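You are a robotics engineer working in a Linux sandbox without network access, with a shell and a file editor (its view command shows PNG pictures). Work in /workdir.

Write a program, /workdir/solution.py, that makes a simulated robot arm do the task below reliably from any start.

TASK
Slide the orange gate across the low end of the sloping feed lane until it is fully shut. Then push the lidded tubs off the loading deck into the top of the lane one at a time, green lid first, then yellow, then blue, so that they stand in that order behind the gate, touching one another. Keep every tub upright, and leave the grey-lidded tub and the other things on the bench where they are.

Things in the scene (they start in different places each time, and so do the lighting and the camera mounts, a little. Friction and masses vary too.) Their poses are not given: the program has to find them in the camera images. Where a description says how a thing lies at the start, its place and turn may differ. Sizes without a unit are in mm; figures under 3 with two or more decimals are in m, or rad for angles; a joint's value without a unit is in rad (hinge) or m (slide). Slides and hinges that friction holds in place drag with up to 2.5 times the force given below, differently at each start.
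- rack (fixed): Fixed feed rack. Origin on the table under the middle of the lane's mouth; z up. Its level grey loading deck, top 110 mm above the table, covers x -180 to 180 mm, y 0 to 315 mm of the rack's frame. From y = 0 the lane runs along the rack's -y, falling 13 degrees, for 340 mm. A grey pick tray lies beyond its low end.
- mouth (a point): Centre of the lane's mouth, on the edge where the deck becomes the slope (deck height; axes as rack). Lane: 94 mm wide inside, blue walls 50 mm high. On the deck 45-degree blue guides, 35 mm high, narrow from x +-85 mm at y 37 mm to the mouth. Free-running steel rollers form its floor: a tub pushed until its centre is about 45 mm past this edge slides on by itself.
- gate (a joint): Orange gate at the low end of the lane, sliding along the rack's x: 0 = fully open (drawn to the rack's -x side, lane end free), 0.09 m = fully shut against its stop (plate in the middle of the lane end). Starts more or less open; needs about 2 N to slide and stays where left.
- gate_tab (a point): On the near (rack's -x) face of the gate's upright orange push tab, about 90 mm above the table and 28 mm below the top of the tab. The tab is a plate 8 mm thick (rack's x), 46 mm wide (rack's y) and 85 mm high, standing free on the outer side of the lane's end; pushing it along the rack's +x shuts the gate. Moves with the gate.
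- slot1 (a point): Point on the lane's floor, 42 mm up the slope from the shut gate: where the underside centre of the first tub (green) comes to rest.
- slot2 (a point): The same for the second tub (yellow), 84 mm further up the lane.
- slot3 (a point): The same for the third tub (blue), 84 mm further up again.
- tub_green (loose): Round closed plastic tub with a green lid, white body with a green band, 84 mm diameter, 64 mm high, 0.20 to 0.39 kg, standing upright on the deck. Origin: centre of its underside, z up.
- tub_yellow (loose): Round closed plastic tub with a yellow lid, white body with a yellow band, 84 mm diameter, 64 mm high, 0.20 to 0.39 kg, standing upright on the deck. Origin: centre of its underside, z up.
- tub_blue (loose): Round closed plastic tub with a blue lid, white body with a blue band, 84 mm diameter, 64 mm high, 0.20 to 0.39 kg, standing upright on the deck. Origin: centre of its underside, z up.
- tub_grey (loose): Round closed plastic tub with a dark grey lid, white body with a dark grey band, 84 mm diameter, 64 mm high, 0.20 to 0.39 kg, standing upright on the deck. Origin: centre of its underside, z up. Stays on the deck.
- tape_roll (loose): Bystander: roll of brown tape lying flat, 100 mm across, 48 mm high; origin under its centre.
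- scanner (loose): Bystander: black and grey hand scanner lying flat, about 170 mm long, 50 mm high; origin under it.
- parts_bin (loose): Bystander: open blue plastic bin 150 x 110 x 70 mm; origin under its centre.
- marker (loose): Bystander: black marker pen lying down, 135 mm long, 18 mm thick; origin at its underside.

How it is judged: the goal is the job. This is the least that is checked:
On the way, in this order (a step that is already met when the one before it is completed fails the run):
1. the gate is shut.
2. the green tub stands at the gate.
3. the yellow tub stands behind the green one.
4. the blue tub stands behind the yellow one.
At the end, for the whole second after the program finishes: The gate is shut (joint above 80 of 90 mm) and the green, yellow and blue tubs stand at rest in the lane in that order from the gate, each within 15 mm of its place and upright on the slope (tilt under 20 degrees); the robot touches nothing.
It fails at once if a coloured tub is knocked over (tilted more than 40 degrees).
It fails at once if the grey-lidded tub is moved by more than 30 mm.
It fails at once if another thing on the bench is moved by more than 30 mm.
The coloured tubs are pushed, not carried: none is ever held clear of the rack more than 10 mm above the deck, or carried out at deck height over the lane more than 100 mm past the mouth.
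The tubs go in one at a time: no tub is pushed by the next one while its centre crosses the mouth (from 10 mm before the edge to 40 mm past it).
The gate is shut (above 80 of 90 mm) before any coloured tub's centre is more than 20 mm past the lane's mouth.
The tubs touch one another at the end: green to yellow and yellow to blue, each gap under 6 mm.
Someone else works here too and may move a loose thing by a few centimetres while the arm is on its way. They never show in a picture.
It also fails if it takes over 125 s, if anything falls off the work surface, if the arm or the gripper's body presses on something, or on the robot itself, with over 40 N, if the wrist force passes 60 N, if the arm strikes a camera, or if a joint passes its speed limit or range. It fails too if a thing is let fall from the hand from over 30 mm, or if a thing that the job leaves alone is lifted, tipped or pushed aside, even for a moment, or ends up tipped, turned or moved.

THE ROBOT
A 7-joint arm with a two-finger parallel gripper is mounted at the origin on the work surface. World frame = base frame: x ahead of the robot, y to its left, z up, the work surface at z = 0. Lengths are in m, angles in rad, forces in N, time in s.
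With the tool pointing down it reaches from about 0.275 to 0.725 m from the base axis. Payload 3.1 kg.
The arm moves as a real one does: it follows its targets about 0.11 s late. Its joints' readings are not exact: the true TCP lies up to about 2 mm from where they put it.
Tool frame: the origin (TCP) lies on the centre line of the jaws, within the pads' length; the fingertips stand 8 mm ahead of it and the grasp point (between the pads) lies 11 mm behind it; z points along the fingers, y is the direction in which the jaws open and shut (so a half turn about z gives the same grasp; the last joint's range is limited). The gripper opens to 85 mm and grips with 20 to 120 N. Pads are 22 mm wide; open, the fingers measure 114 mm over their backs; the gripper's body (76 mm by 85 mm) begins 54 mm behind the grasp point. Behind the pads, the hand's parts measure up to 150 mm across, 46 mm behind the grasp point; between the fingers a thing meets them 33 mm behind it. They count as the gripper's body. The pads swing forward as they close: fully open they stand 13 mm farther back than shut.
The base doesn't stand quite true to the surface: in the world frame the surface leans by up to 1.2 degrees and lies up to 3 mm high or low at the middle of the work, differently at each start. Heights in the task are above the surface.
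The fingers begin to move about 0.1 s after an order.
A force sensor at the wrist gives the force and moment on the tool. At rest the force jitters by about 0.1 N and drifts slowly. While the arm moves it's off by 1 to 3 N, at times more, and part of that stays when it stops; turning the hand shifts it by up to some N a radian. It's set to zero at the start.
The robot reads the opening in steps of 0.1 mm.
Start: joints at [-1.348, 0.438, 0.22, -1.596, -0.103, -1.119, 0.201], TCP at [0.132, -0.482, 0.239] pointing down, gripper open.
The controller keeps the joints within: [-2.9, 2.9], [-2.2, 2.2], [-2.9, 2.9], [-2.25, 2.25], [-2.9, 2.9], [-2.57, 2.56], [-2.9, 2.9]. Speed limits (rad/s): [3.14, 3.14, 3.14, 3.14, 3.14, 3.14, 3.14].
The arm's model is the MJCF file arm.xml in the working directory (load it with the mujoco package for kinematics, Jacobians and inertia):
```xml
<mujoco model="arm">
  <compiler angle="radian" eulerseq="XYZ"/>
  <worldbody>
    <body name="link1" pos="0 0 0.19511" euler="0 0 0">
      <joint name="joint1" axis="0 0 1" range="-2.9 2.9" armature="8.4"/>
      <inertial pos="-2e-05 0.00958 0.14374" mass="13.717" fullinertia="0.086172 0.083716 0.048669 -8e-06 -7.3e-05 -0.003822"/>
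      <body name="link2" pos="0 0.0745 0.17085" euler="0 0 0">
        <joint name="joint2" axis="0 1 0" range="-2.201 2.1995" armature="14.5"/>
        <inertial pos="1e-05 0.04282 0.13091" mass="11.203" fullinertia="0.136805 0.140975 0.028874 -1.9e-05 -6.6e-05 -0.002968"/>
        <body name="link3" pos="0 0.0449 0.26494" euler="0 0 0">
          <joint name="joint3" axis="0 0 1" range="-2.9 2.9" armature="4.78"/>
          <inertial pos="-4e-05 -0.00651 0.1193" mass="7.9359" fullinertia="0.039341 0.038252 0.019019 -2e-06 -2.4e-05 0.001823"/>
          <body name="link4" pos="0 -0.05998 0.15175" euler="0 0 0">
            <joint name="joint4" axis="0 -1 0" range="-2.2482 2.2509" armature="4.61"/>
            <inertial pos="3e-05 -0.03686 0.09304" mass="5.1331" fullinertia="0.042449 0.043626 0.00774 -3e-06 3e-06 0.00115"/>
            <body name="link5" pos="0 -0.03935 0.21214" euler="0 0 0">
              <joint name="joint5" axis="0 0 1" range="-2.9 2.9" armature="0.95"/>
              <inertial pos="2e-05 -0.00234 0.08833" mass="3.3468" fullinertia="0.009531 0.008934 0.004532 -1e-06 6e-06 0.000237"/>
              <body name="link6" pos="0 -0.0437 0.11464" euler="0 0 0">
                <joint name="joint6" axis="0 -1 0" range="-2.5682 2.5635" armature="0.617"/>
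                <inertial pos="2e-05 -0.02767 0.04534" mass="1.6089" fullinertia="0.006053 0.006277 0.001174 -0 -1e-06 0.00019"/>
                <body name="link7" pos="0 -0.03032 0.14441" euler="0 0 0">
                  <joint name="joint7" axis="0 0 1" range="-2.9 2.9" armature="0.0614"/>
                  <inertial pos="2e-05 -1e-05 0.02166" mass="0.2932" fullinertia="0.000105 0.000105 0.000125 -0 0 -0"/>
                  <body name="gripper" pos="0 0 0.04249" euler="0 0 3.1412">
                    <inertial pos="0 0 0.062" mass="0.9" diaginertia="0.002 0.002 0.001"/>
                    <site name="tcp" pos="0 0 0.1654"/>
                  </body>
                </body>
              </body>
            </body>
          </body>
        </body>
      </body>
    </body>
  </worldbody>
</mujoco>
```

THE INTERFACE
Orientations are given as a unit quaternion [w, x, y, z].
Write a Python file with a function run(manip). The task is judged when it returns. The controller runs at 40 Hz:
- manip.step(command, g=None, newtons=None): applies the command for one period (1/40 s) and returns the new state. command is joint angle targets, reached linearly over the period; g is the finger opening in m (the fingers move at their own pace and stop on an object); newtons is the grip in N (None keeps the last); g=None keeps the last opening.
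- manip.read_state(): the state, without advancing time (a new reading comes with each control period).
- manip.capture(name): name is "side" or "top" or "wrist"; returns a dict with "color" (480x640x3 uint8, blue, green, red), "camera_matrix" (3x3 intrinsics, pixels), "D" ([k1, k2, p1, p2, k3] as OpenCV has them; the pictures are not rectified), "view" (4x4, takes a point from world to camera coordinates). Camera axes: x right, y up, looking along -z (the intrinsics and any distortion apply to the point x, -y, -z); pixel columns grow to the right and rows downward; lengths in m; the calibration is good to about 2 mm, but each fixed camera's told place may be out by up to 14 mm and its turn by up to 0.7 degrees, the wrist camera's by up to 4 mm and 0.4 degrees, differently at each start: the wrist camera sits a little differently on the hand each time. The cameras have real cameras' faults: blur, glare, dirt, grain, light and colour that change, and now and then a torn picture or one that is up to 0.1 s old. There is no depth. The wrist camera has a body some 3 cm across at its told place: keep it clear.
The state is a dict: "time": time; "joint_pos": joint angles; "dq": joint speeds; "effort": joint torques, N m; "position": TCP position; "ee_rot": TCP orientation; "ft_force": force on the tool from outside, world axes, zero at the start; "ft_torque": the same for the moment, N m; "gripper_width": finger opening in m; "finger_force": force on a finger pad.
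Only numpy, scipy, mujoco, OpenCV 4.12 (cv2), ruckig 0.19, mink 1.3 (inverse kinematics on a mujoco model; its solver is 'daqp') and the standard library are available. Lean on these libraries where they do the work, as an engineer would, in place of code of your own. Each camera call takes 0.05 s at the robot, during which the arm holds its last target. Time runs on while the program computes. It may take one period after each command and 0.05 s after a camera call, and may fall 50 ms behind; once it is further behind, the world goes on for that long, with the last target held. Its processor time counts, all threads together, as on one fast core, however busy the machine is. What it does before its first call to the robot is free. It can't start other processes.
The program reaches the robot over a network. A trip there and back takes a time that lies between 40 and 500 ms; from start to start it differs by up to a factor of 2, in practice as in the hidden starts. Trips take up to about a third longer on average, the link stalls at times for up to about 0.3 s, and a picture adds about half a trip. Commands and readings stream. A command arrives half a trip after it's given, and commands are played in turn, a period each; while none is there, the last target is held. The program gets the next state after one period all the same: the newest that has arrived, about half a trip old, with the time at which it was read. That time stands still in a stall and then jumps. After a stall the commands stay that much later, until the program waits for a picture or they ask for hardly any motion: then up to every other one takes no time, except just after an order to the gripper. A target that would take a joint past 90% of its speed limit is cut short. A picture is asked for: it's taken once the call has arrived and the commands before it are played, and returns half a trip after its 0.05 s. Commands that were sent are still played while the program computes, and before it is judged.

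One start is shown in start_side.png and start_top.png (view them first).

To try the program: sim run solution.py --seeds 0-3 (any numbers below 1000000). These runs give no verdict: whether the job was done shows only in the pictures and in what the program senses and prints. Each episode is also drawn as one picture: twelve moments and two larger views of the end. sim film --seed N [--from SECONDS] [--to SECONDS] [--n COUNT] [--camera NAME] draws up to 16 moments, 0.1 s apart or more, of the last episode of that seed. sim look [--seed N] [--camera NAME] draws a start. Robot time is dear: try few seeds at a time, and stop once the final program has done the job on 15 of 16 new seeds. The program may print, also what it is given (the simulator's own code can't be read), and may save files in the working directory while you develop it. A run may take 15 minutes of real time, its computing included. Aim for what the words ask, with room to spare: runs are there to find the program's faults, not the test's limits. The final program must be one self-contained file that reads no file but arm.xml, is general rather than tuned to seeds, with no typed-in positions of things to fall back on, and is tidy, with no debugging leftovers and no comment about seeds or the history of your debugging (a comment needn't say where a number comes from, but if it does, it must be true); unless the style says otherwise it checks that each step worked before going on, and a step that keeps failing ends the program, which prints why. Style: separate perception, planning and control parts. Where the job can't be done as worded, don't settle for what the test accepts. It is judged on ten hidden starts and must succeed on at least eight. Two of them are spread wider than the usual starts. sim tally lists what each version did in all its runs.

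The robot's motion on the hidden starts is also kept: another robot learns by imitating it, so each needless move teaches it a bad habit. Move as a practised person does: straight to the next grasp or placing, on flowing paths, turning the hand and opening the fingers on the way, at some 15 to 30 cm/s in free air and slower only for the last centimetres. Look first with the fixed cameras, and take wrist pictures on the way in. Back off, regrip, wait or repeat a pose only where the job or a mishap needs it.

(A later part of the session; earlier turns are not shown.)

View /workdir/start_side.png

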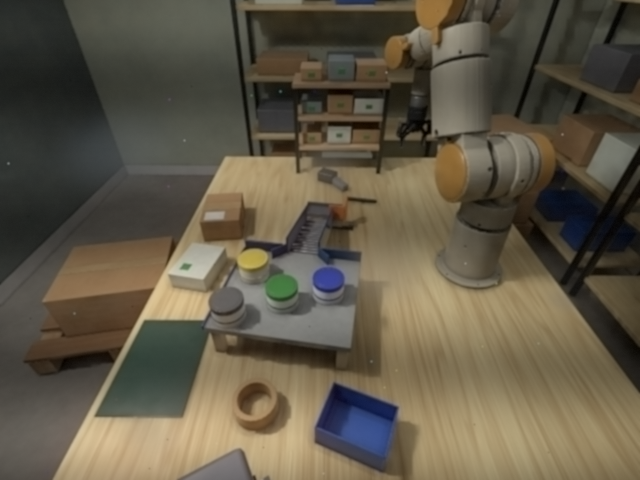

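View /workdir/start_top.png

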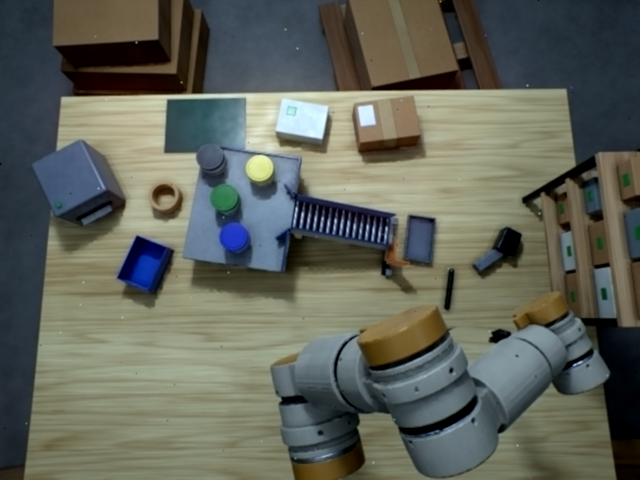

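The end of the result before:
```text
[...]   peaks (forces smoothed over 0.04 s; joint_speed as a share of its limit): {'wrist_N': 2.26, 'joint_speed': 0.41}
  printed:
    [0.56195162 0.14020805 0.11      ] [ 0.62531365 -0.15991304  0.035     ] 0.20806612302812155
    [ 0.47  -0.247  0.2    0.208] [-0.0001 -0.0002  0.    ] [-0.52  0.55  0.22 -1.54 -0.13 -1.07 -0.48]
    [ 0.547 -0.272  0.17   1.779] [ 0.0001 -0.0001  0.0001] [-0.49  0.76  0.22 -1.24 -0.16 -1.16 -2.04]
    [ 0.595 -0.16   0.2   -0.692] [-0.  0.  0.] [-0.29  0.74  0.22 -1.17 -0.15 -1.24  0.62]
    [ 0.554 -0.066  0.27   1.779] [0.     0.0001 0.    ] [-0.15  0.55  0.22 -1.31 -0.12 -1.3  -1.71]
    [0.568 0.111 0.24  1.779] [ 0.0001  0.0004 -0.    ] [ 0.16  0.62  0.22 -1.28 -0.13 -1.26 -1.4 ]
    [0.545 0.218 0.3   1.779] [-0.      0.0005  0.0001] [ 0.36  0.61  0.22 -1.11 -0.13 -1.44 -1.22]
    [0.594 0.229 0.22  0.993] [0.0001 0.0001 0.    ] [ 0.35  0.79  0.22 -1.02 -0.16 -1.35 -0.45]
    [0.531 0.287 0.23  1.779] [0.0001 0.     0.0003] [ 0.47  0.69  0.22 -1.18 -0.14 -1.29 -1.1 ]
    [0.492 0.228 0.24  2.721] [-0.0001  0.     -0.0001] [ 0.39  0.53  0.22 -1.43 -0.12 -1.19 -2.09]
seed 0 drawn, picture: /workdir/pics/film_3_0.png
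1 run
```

```bash
cd /workdir; python - <<'E'
import pickle,cv2,numpy as np
top,side,pics,log=pickle.load(open('data/survey0.pkl','rb'))
for name,i in [('a',0),('b',2),('c',3)]:
    ims=[p[i]['color'] for p in pics]
    cv2.imwrite(f'pics/{name}.png',np.vstack([np.hstack(ims[i:i+3]) for i in range(0,9,3)]))
np.set_printoptions(precision=4,suppress=True,linewidth=200)
from scipy.spatial.transform import Rotation as Rot
for p in pics[:4]:
    s=p[1];T=np.eye(4);T[:3,:3]=Rot.from_quat(s['ee_rot'],scalar_first=True).as_matrix();T[:3,3]=s['position']
    print(np.linalg.inv(T)@np.linalg.inv(p[0]['view']), s['gripper_width'],s['ft_force'])
for x,q,s in log[:130:4]: print(round(s['time'],3),x[:3],s['position'],s['ft_force'],s['gripper_width'])
E
```

View /workdir/pics/a.png

View /workdir/pics/b.png

View /workdir/pics/c.png

View /workdir/pics/film_3_0.png

```text
[[ 0.0002  0.957   0.2901  0.075 ]
 [ 1.     -0.0001 -0.0005 -0.0159]
 [-0.0005  0.2901 -0.957  -0.135 ]
 [ 0.      0.      0.      1.    ]] 0.0 [-1.1932 -0.484  -0.0752]
[[-0.0002  0.9568  0.2907  0.0752]
 [ 1.      0.0002 -0.0001 -0.0156]
 [-0.0002  0.2907 -0.9568 -0.1346]
 [ 0.      0.      0.      1.    ]] 0.0 [-0.4077 -1.5072  0.1046]
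[[-0.0013  0.957   0.2902  0.0757]
 [ 1.      0.0016 -0.0008 -0.0141]
 [-0.0012  0.2902 -0.957  -0.1348]
 [ 0.      0.      0.      1.    ]] 0.0 [-0.5332  0.176   0.184 ]
[[ 0.0012  0.9568  0.2908  0.0753]
 [ 1.     -0.0011 -0.0003 -0.015 ]
 [ 0.      0.2908 -0.9568 -0.1342]
 [ 0.      0.      0.      1.    ]] 0.039931999999999995 [-0.3428 -1.7498 -0.1504]
1.017 [ 0.132 -0.482  0.239] [ 0.1313 -0.4784  0.2339] [-0.2534 -0.2208 -0.1352] 0.085377
1.083 [ 0.1321 -0.4819  0.239 ] [ 0.1313 -0.4784  0.2339] [-0.1452 -0.1191  0.0237] 0.085377
1.167 [ 0.1343 -0.4804  0.2387] [ 0.1313 -0.4784  0.2338] [-0.1761  0.0045 -0.1108] 0.085377
1.325 [ 0.1425 -0.4747  0.2378] [ 0.1313 -0.4784  0.2338] [-0.1663 -0.154  -0.0121] 0.085377
1.408 [ 0.1568 -0.4648  0.2361] [ 0.1313 -0.4784  0.2339] [ 0.081  -0.0174  0.0443] 0.085377
1.508 [ 0.1732 -0.4534  0.2342] [ 0.1313 -0.4784  0.2338] [ 0.0198  0.0083 -0.0693] 0.07762899999999999
1.592 [ 0.1897 -0.4419  0.2323] [ 0.1313 -0.4784  0.2341] [-0.2699  0.3388 -0.1616] 0.06630499999999999
1.683 [ 0.2062 -0.4304  0.2304] [ 0.1335 -0.4791  0.2363] [-1.7166 -0.9683  0.0319] 0.052895
1.792 [ 0.2227 -0.419   0.2285] [ 0.1444 -0.473   0.2367] [-2.4651 -0.0471 -0.4645] 0.036206999999999996
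1.875 [ 0.2392 -0.4075  0.2266] [ 0.157  -0.4637  0.2356] [ 0.1415 -0.3566  0.3229] 0.022945999999999998
1.983 [ 0.2557 -0.3961  0.2247] [ 0.1748 -0.4515  0.234 ] [-0.6092 -0.6974  0.3414] 0.00596
2.075 [ 0.2721 -0.3846  0.2228] [ 0.1899 -0.4412  0.2324] [-0.3891 -0.1408 -0.3124] 0.0
2.2 [ 0.2886 -0.3732  0.2209] [ 0.2105 -0.427   0.2301] [-2.2751 -0.833   0.3755] 0.0
2.317 [ 0.3051 -0.3617  0.219 ] [ 0.2297 -0.4137  0.2279] [-1.106   2.1237  2.3151] 0.0
2.425 [ 0.3216 -0.3503  0.2171] [ 0.2415 -0.4057  0.2266] [-2.2361 -0.9307 -0.6432] 0.0
2.475 [ 0.3381 -0.3388  0.2152] [ 0.2479 -0.4013  0.2257] [-2.917  -0.0649 -0.1853] 0.0
2.6 [ 0.3546 -0.3273  0.2133] [ 0.2686 -0.3873  0.2241] [-1.8677 -1.7381 -0.2571] 0.0
2.717 [ 0.3711 -0.3159  0.2114] [ 0.2887 -0.3739  0.2237] [ 0.0195  2.0335 -1.6602] 0.0
2.8 [ 0.3875 -0.3044  0.2095] [ 0.3025 -0.3638  0.2227] [ 0.7239 -0.1217 -1.5486] 0.0
2.917 [ 0.404  -0.293   0.2076] [ 0.3201 -0.3482  0.2189] [ 0.6075 -0.0713 -0.5518] 0.0
2.975 [ 0.4205 -0.2815  0.2057] [ 0.3294 -0.3412  0.2175] [-0.3147 -0.5625  0.1841] 0.0
3.117 [ 0.437  -0.2701  0.2038] [ 0.353  -0.3255  0.215 ] [-0.1501  0.0088 -0.6373] 0.0
3.175 [ 0.4529 -0.259   0.202 ] [ 0.3628 -0.319   0.2139] [-1.484  -0.7193 -1.2439] 0.0
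3.3 [ 0.4645 -0.2509  0.2006] [ 0.3844 -0.3052  0.2114] [-0.6869 -1.3159 -0.3501] 0.0
3.4 [ 0.4693 -0.2476  0.2001] [ 0.4016 -0.294   0.2095] [-1.8263 -1.5888  1.0536] 0.0
3.5 [ 0.47   -0.2471  0.2   ] [ 0.418  -0.2825  0.2076] [ 0.0036  0.1209 -1.3671] 0.0
3.558 [ 0.47   -0.2471  0.2   ] [ 0.4276 -0.2757  0.2064] [ 0.013  -2.6753 -0.8403] 0.0
3.692 [ 0.47   -0.2471  0.2   ] [ 0.4494 -0.2605  0.2038] [-1.0242 -1.6046  0.4508] 0.0
5.55 [ 0.47   -0.2471  0.2   ] [ 0.4699 -0.2473  0.2   ] [-1.1275 -0.6579  0.241 ] 0.0
5.675 [ 0.4701 -0.2472  0.2   ] [ 0.4699 -0.2473  0.2   ] [-0.9821 -0.5412  0.1112] 0.0
5.767 [ 0.4713 -0.2476  0.1995] [ 0.4699 -0.2473  0.2   ] [-1.1383 -0.5738 -0.1114] 0.0
5.858 [ 0.4749 -0.2487  0.1981] [ 0.4699 -0.2473  0.2   ] [-1.1317 -0.4362  0.0787] 0.0
5.958 [ 0.4803 -0.2505  0.196 ] [ 0.4699 -0.2473  0.2   ] [-1.279  -0.4064 -0.1548] 0.0
```

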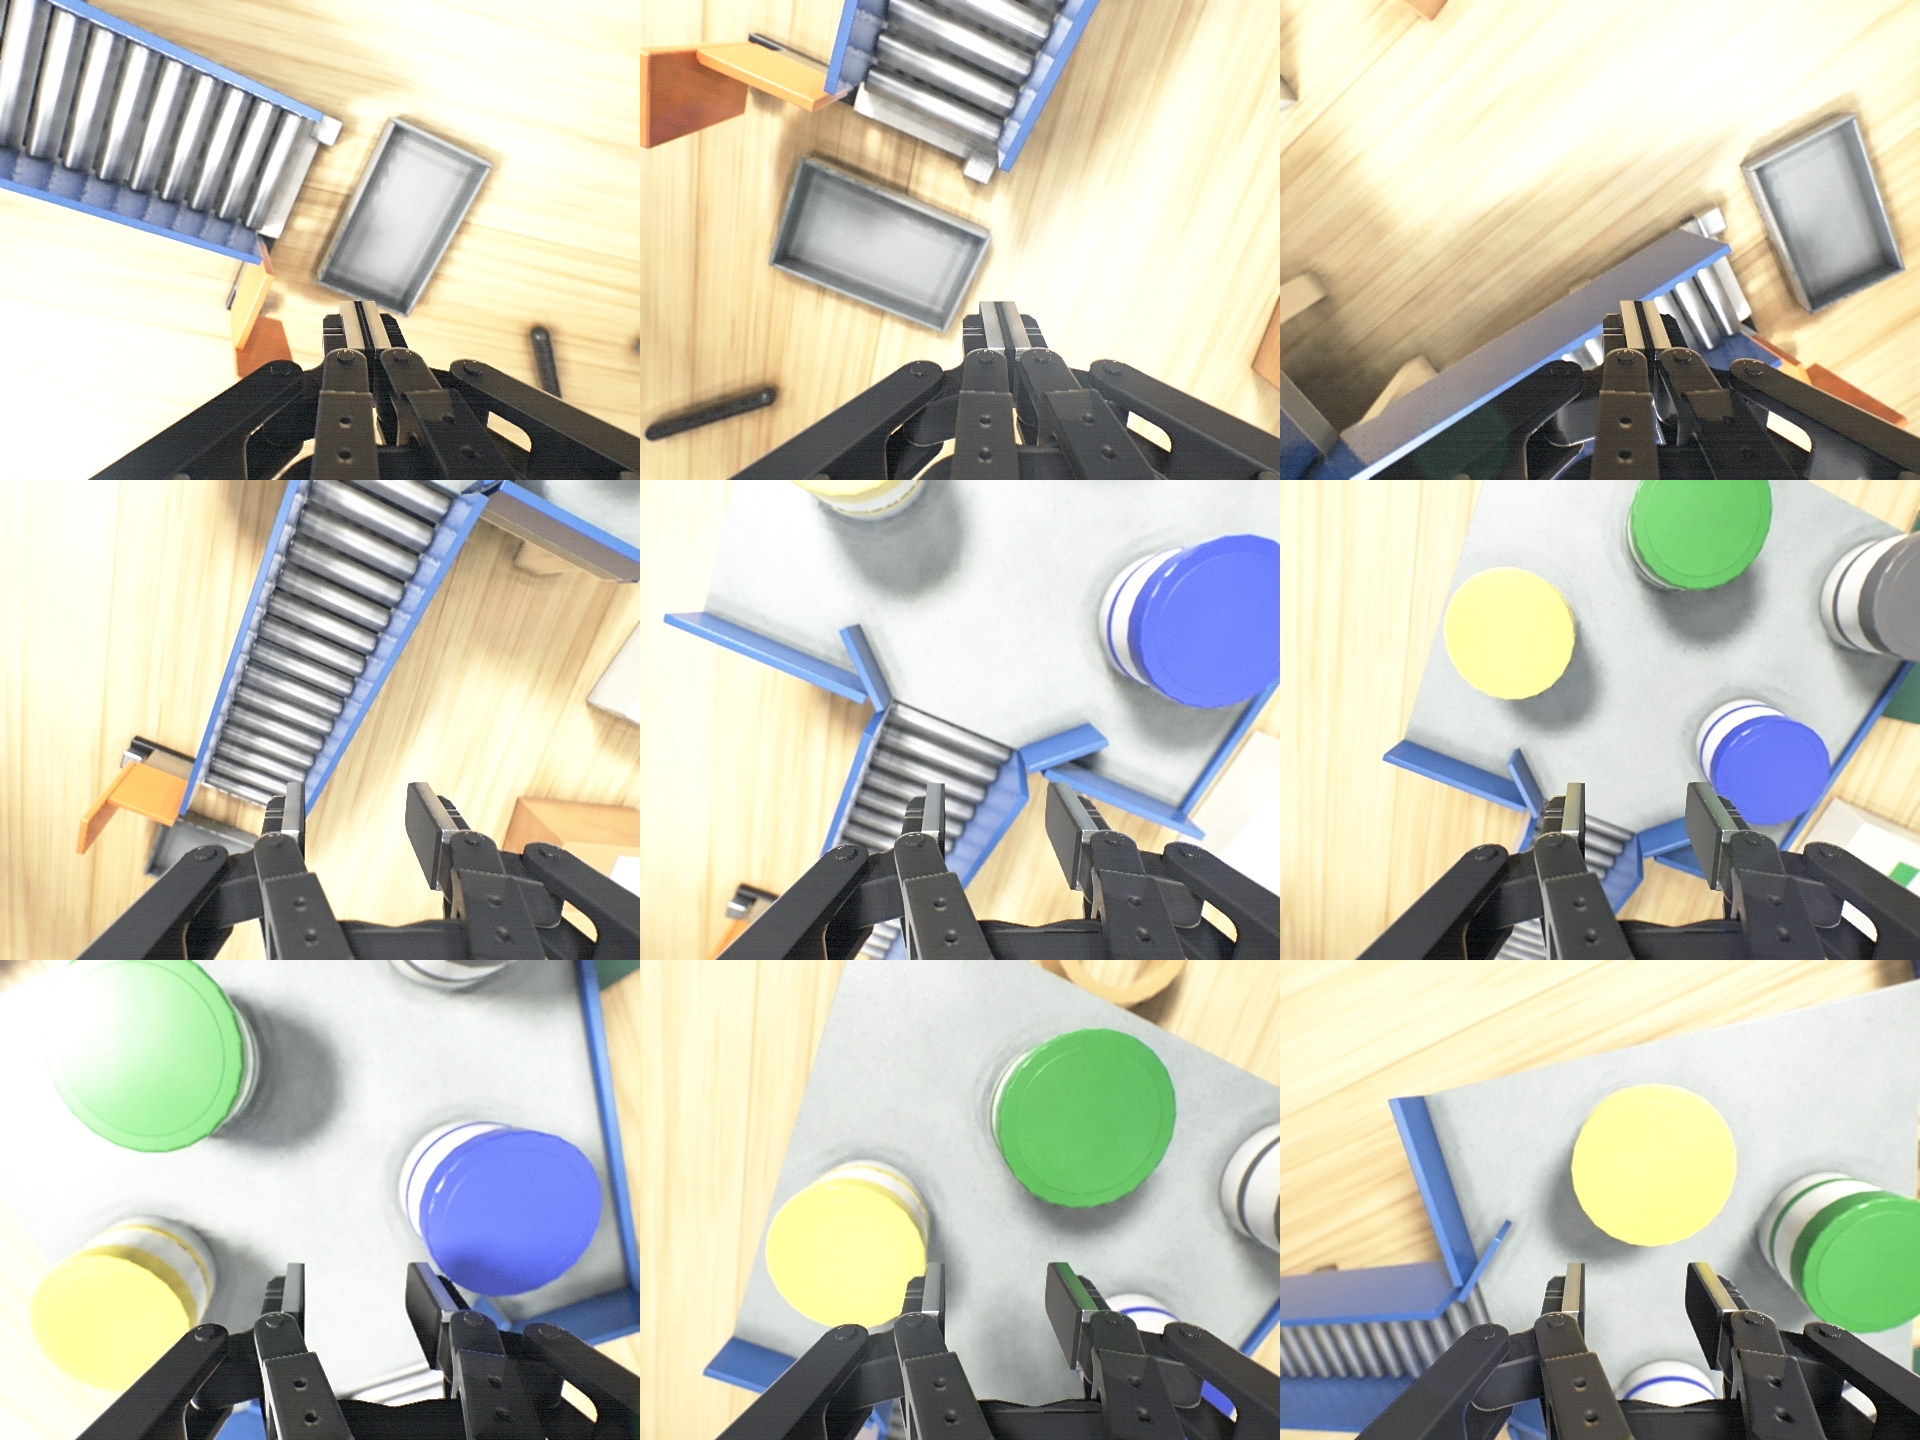

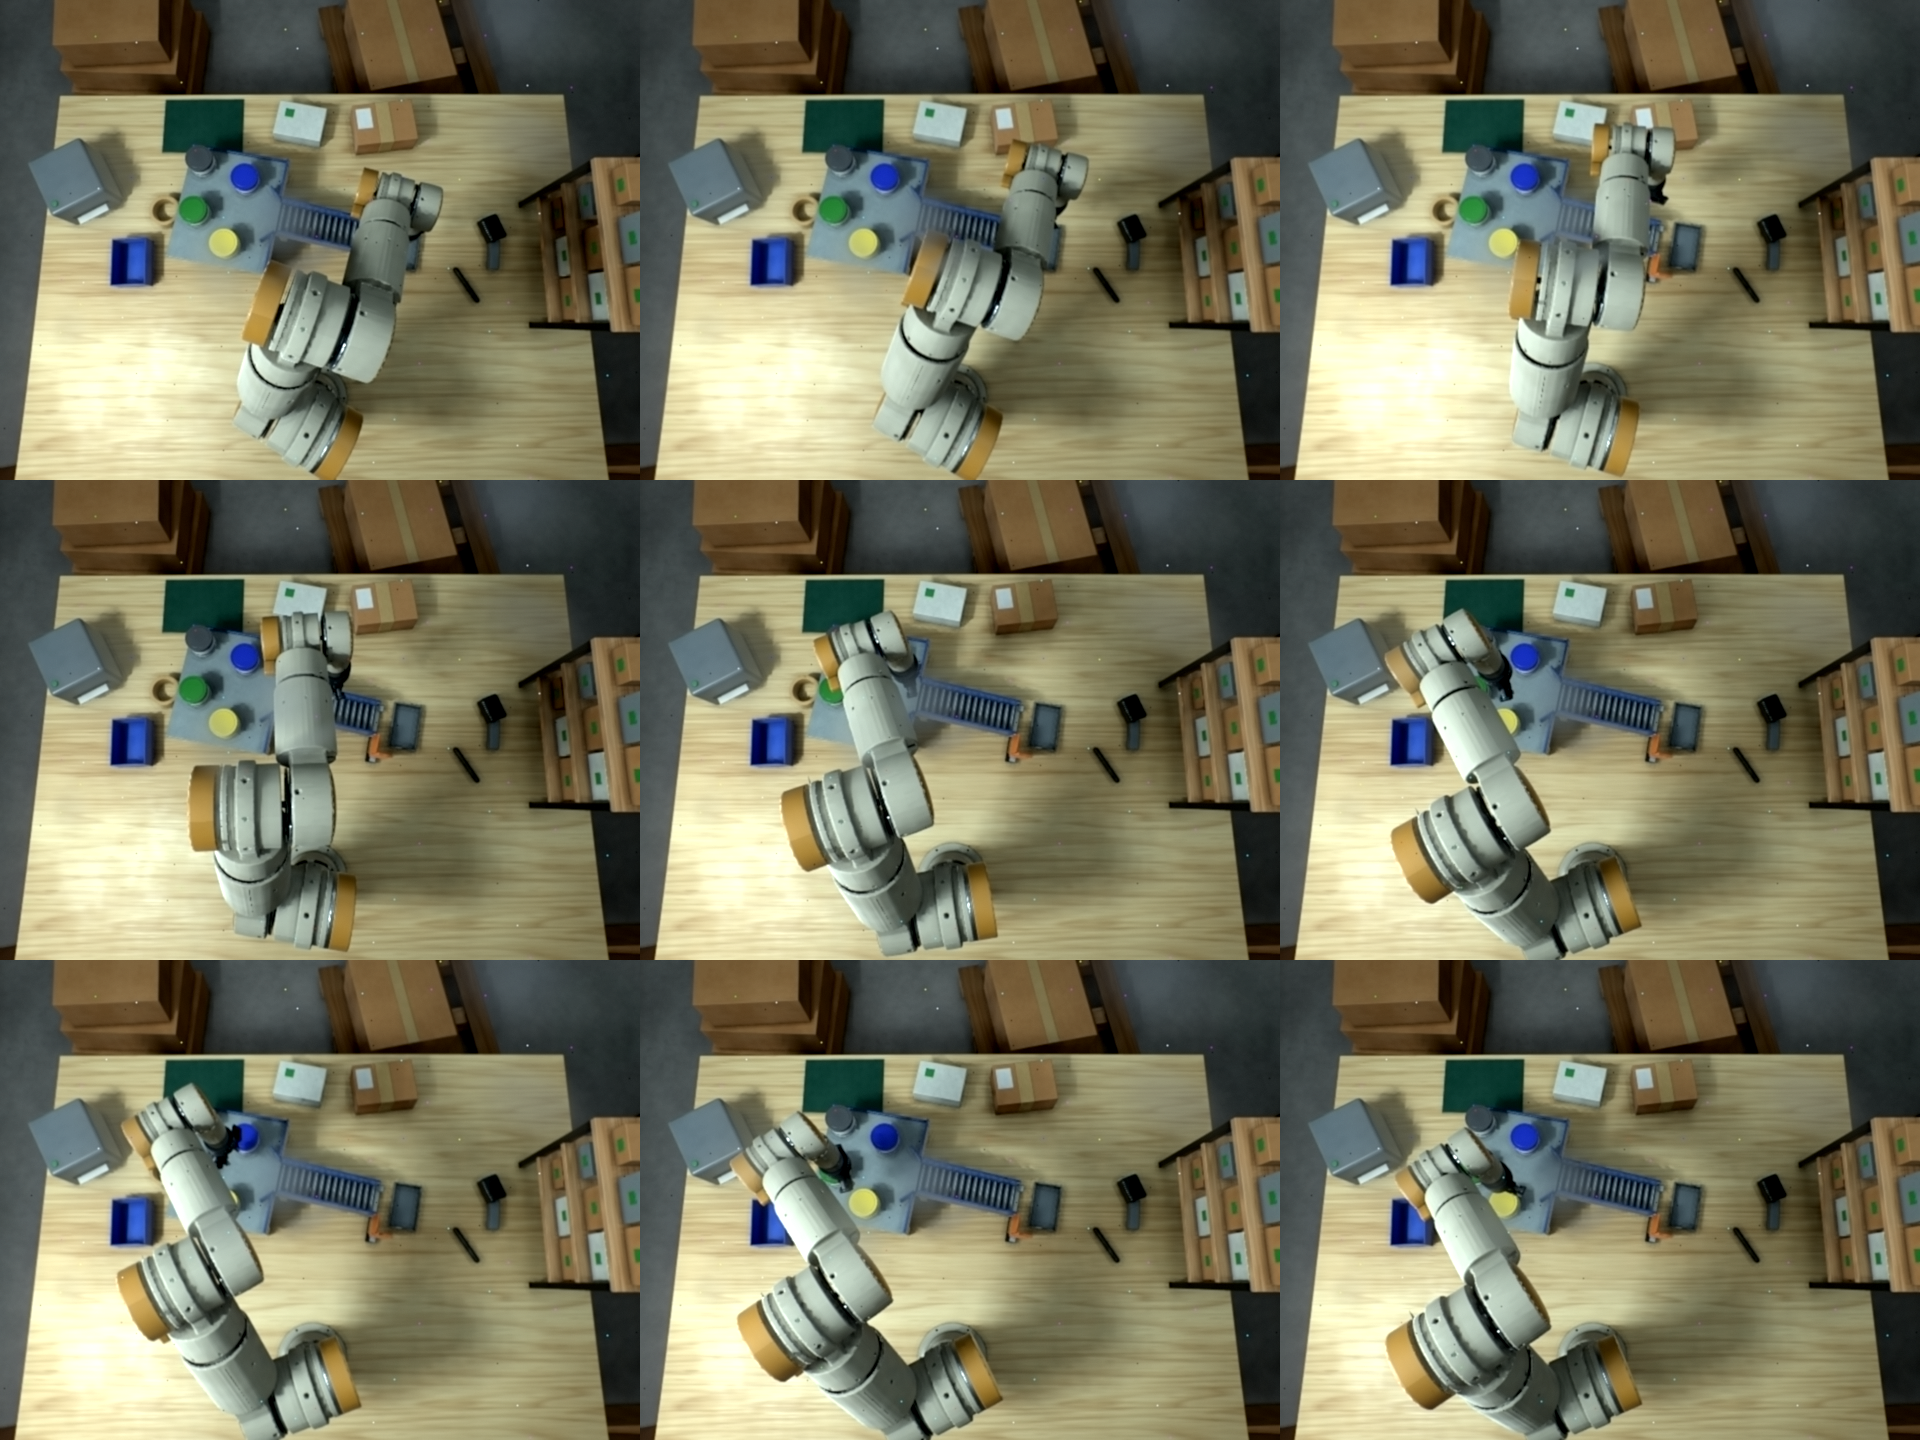

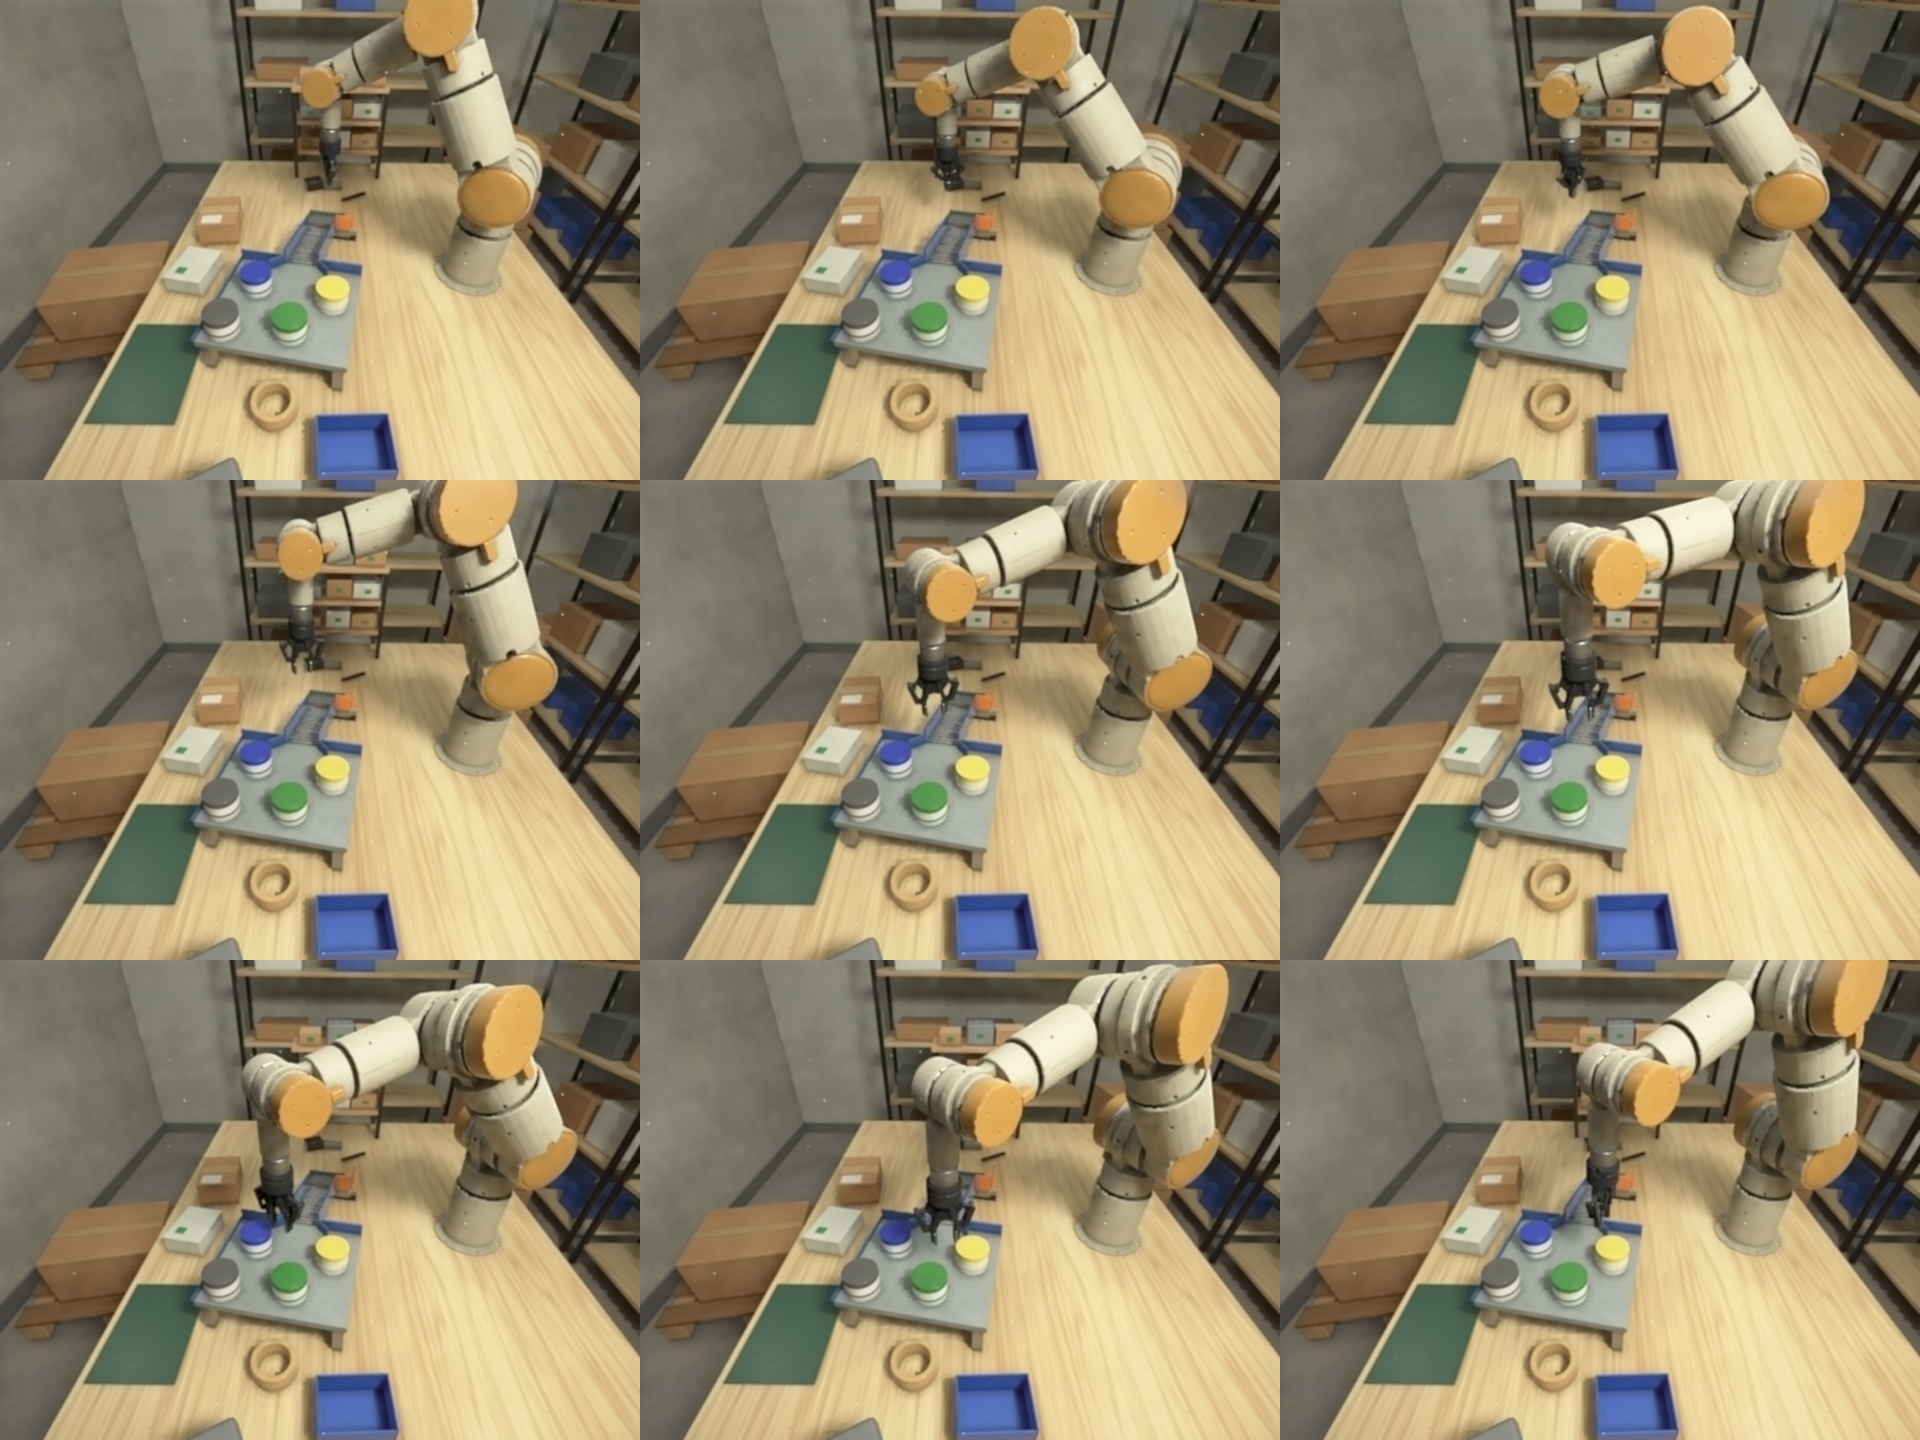

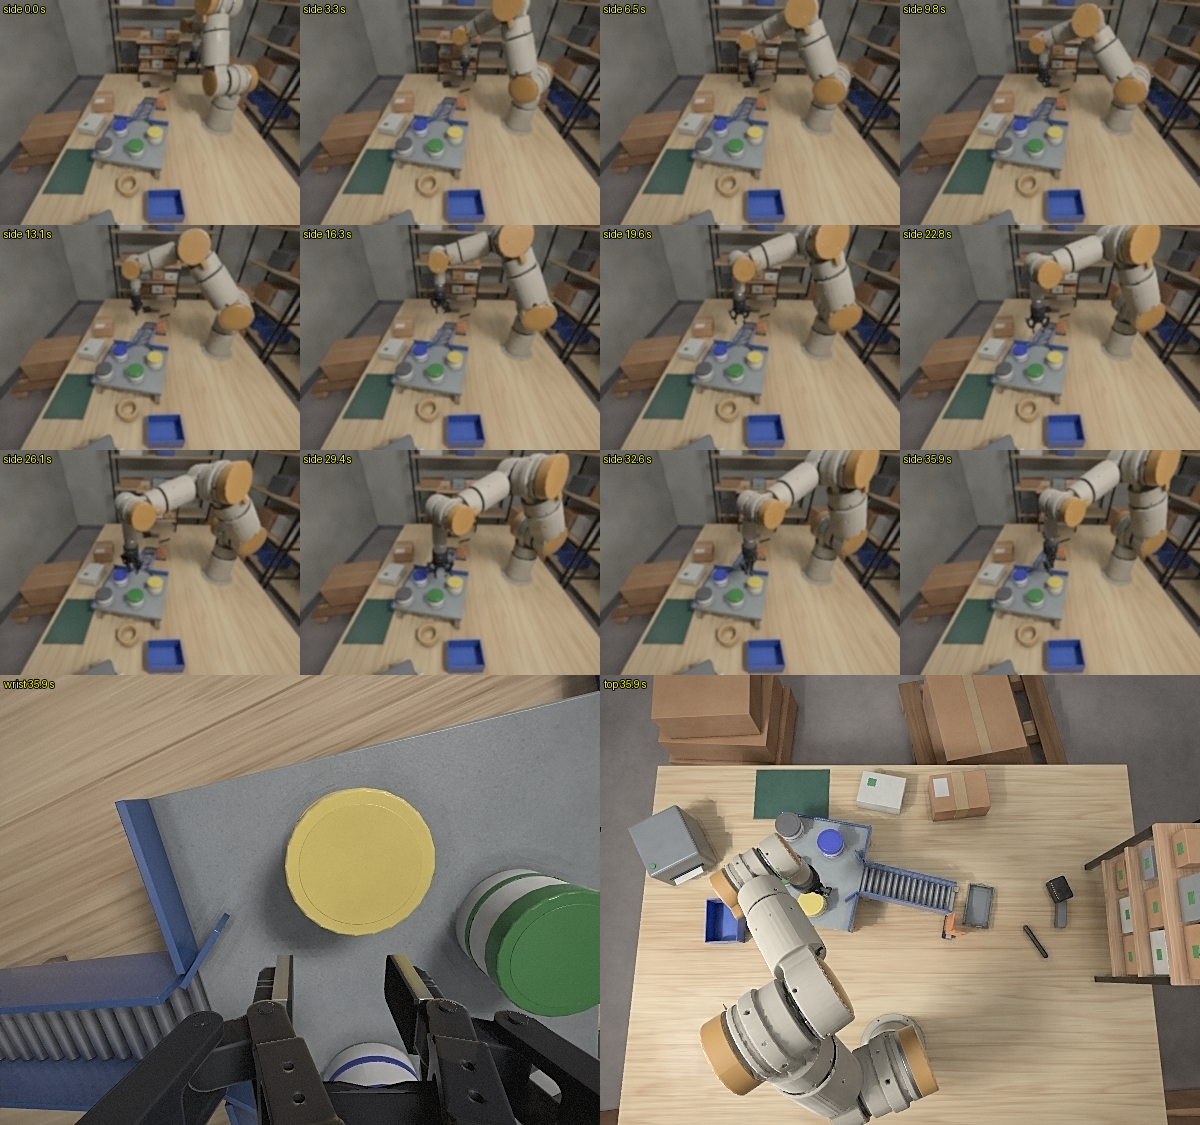

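```bash
cd /workdir; cat > z.py <<'E'
import pickle,cv2,numpy as np
def crop(im,x,y,w,h,f):
    c=cv2.resize(im[y:y+h,x:x+w],None,fx=f,fy=f,interpolation=cv2.INTER_CUBIC)
    c=(255*(c/255.)**1.8).astype(np.uint8)
    for u in range((x+19)//20*20,x+w,20):
        X=int((u-x+.5)*f);cv2.line(c,(X,0),(X,c.shape[0]),(0,255,0),1) if 0 else None
        cv2.putText(c,str(u),(X-12,12),0,.4,(0,0,255),1)
        for v in range((y+19)//20*20,y+h,20):
            Y=int((v-y+.5)*f);cv2.drawMarker(c,(X,Y),(0,160,0),0,6,1);cv2.putText(c,str(v),(0,Y+4),0,.4,(0,0,255),1)
    return c
if __name__=='__main__':
    top,side,pics,log=pickle.load(open('data/survey0.pkl','rb'))
    I=[p[0]['color'] for p in pics]
    cv2.imwrite('pics/a.png',np.vstack([np.hstack([crop(I[0],170,210,230,180,4),crop(I[1],0,0,230,180,4)]),np.hstack([crop(I[3],50,220,230,180,4),crop(I[2],410,260,230,180,4)])]))
    cv2.imwrite('pics/b.png',crop(I[4],0,80,640,360,3))
E
python z.py
```

View /workdir/pics/a.png

View /workdir/pics/b.png

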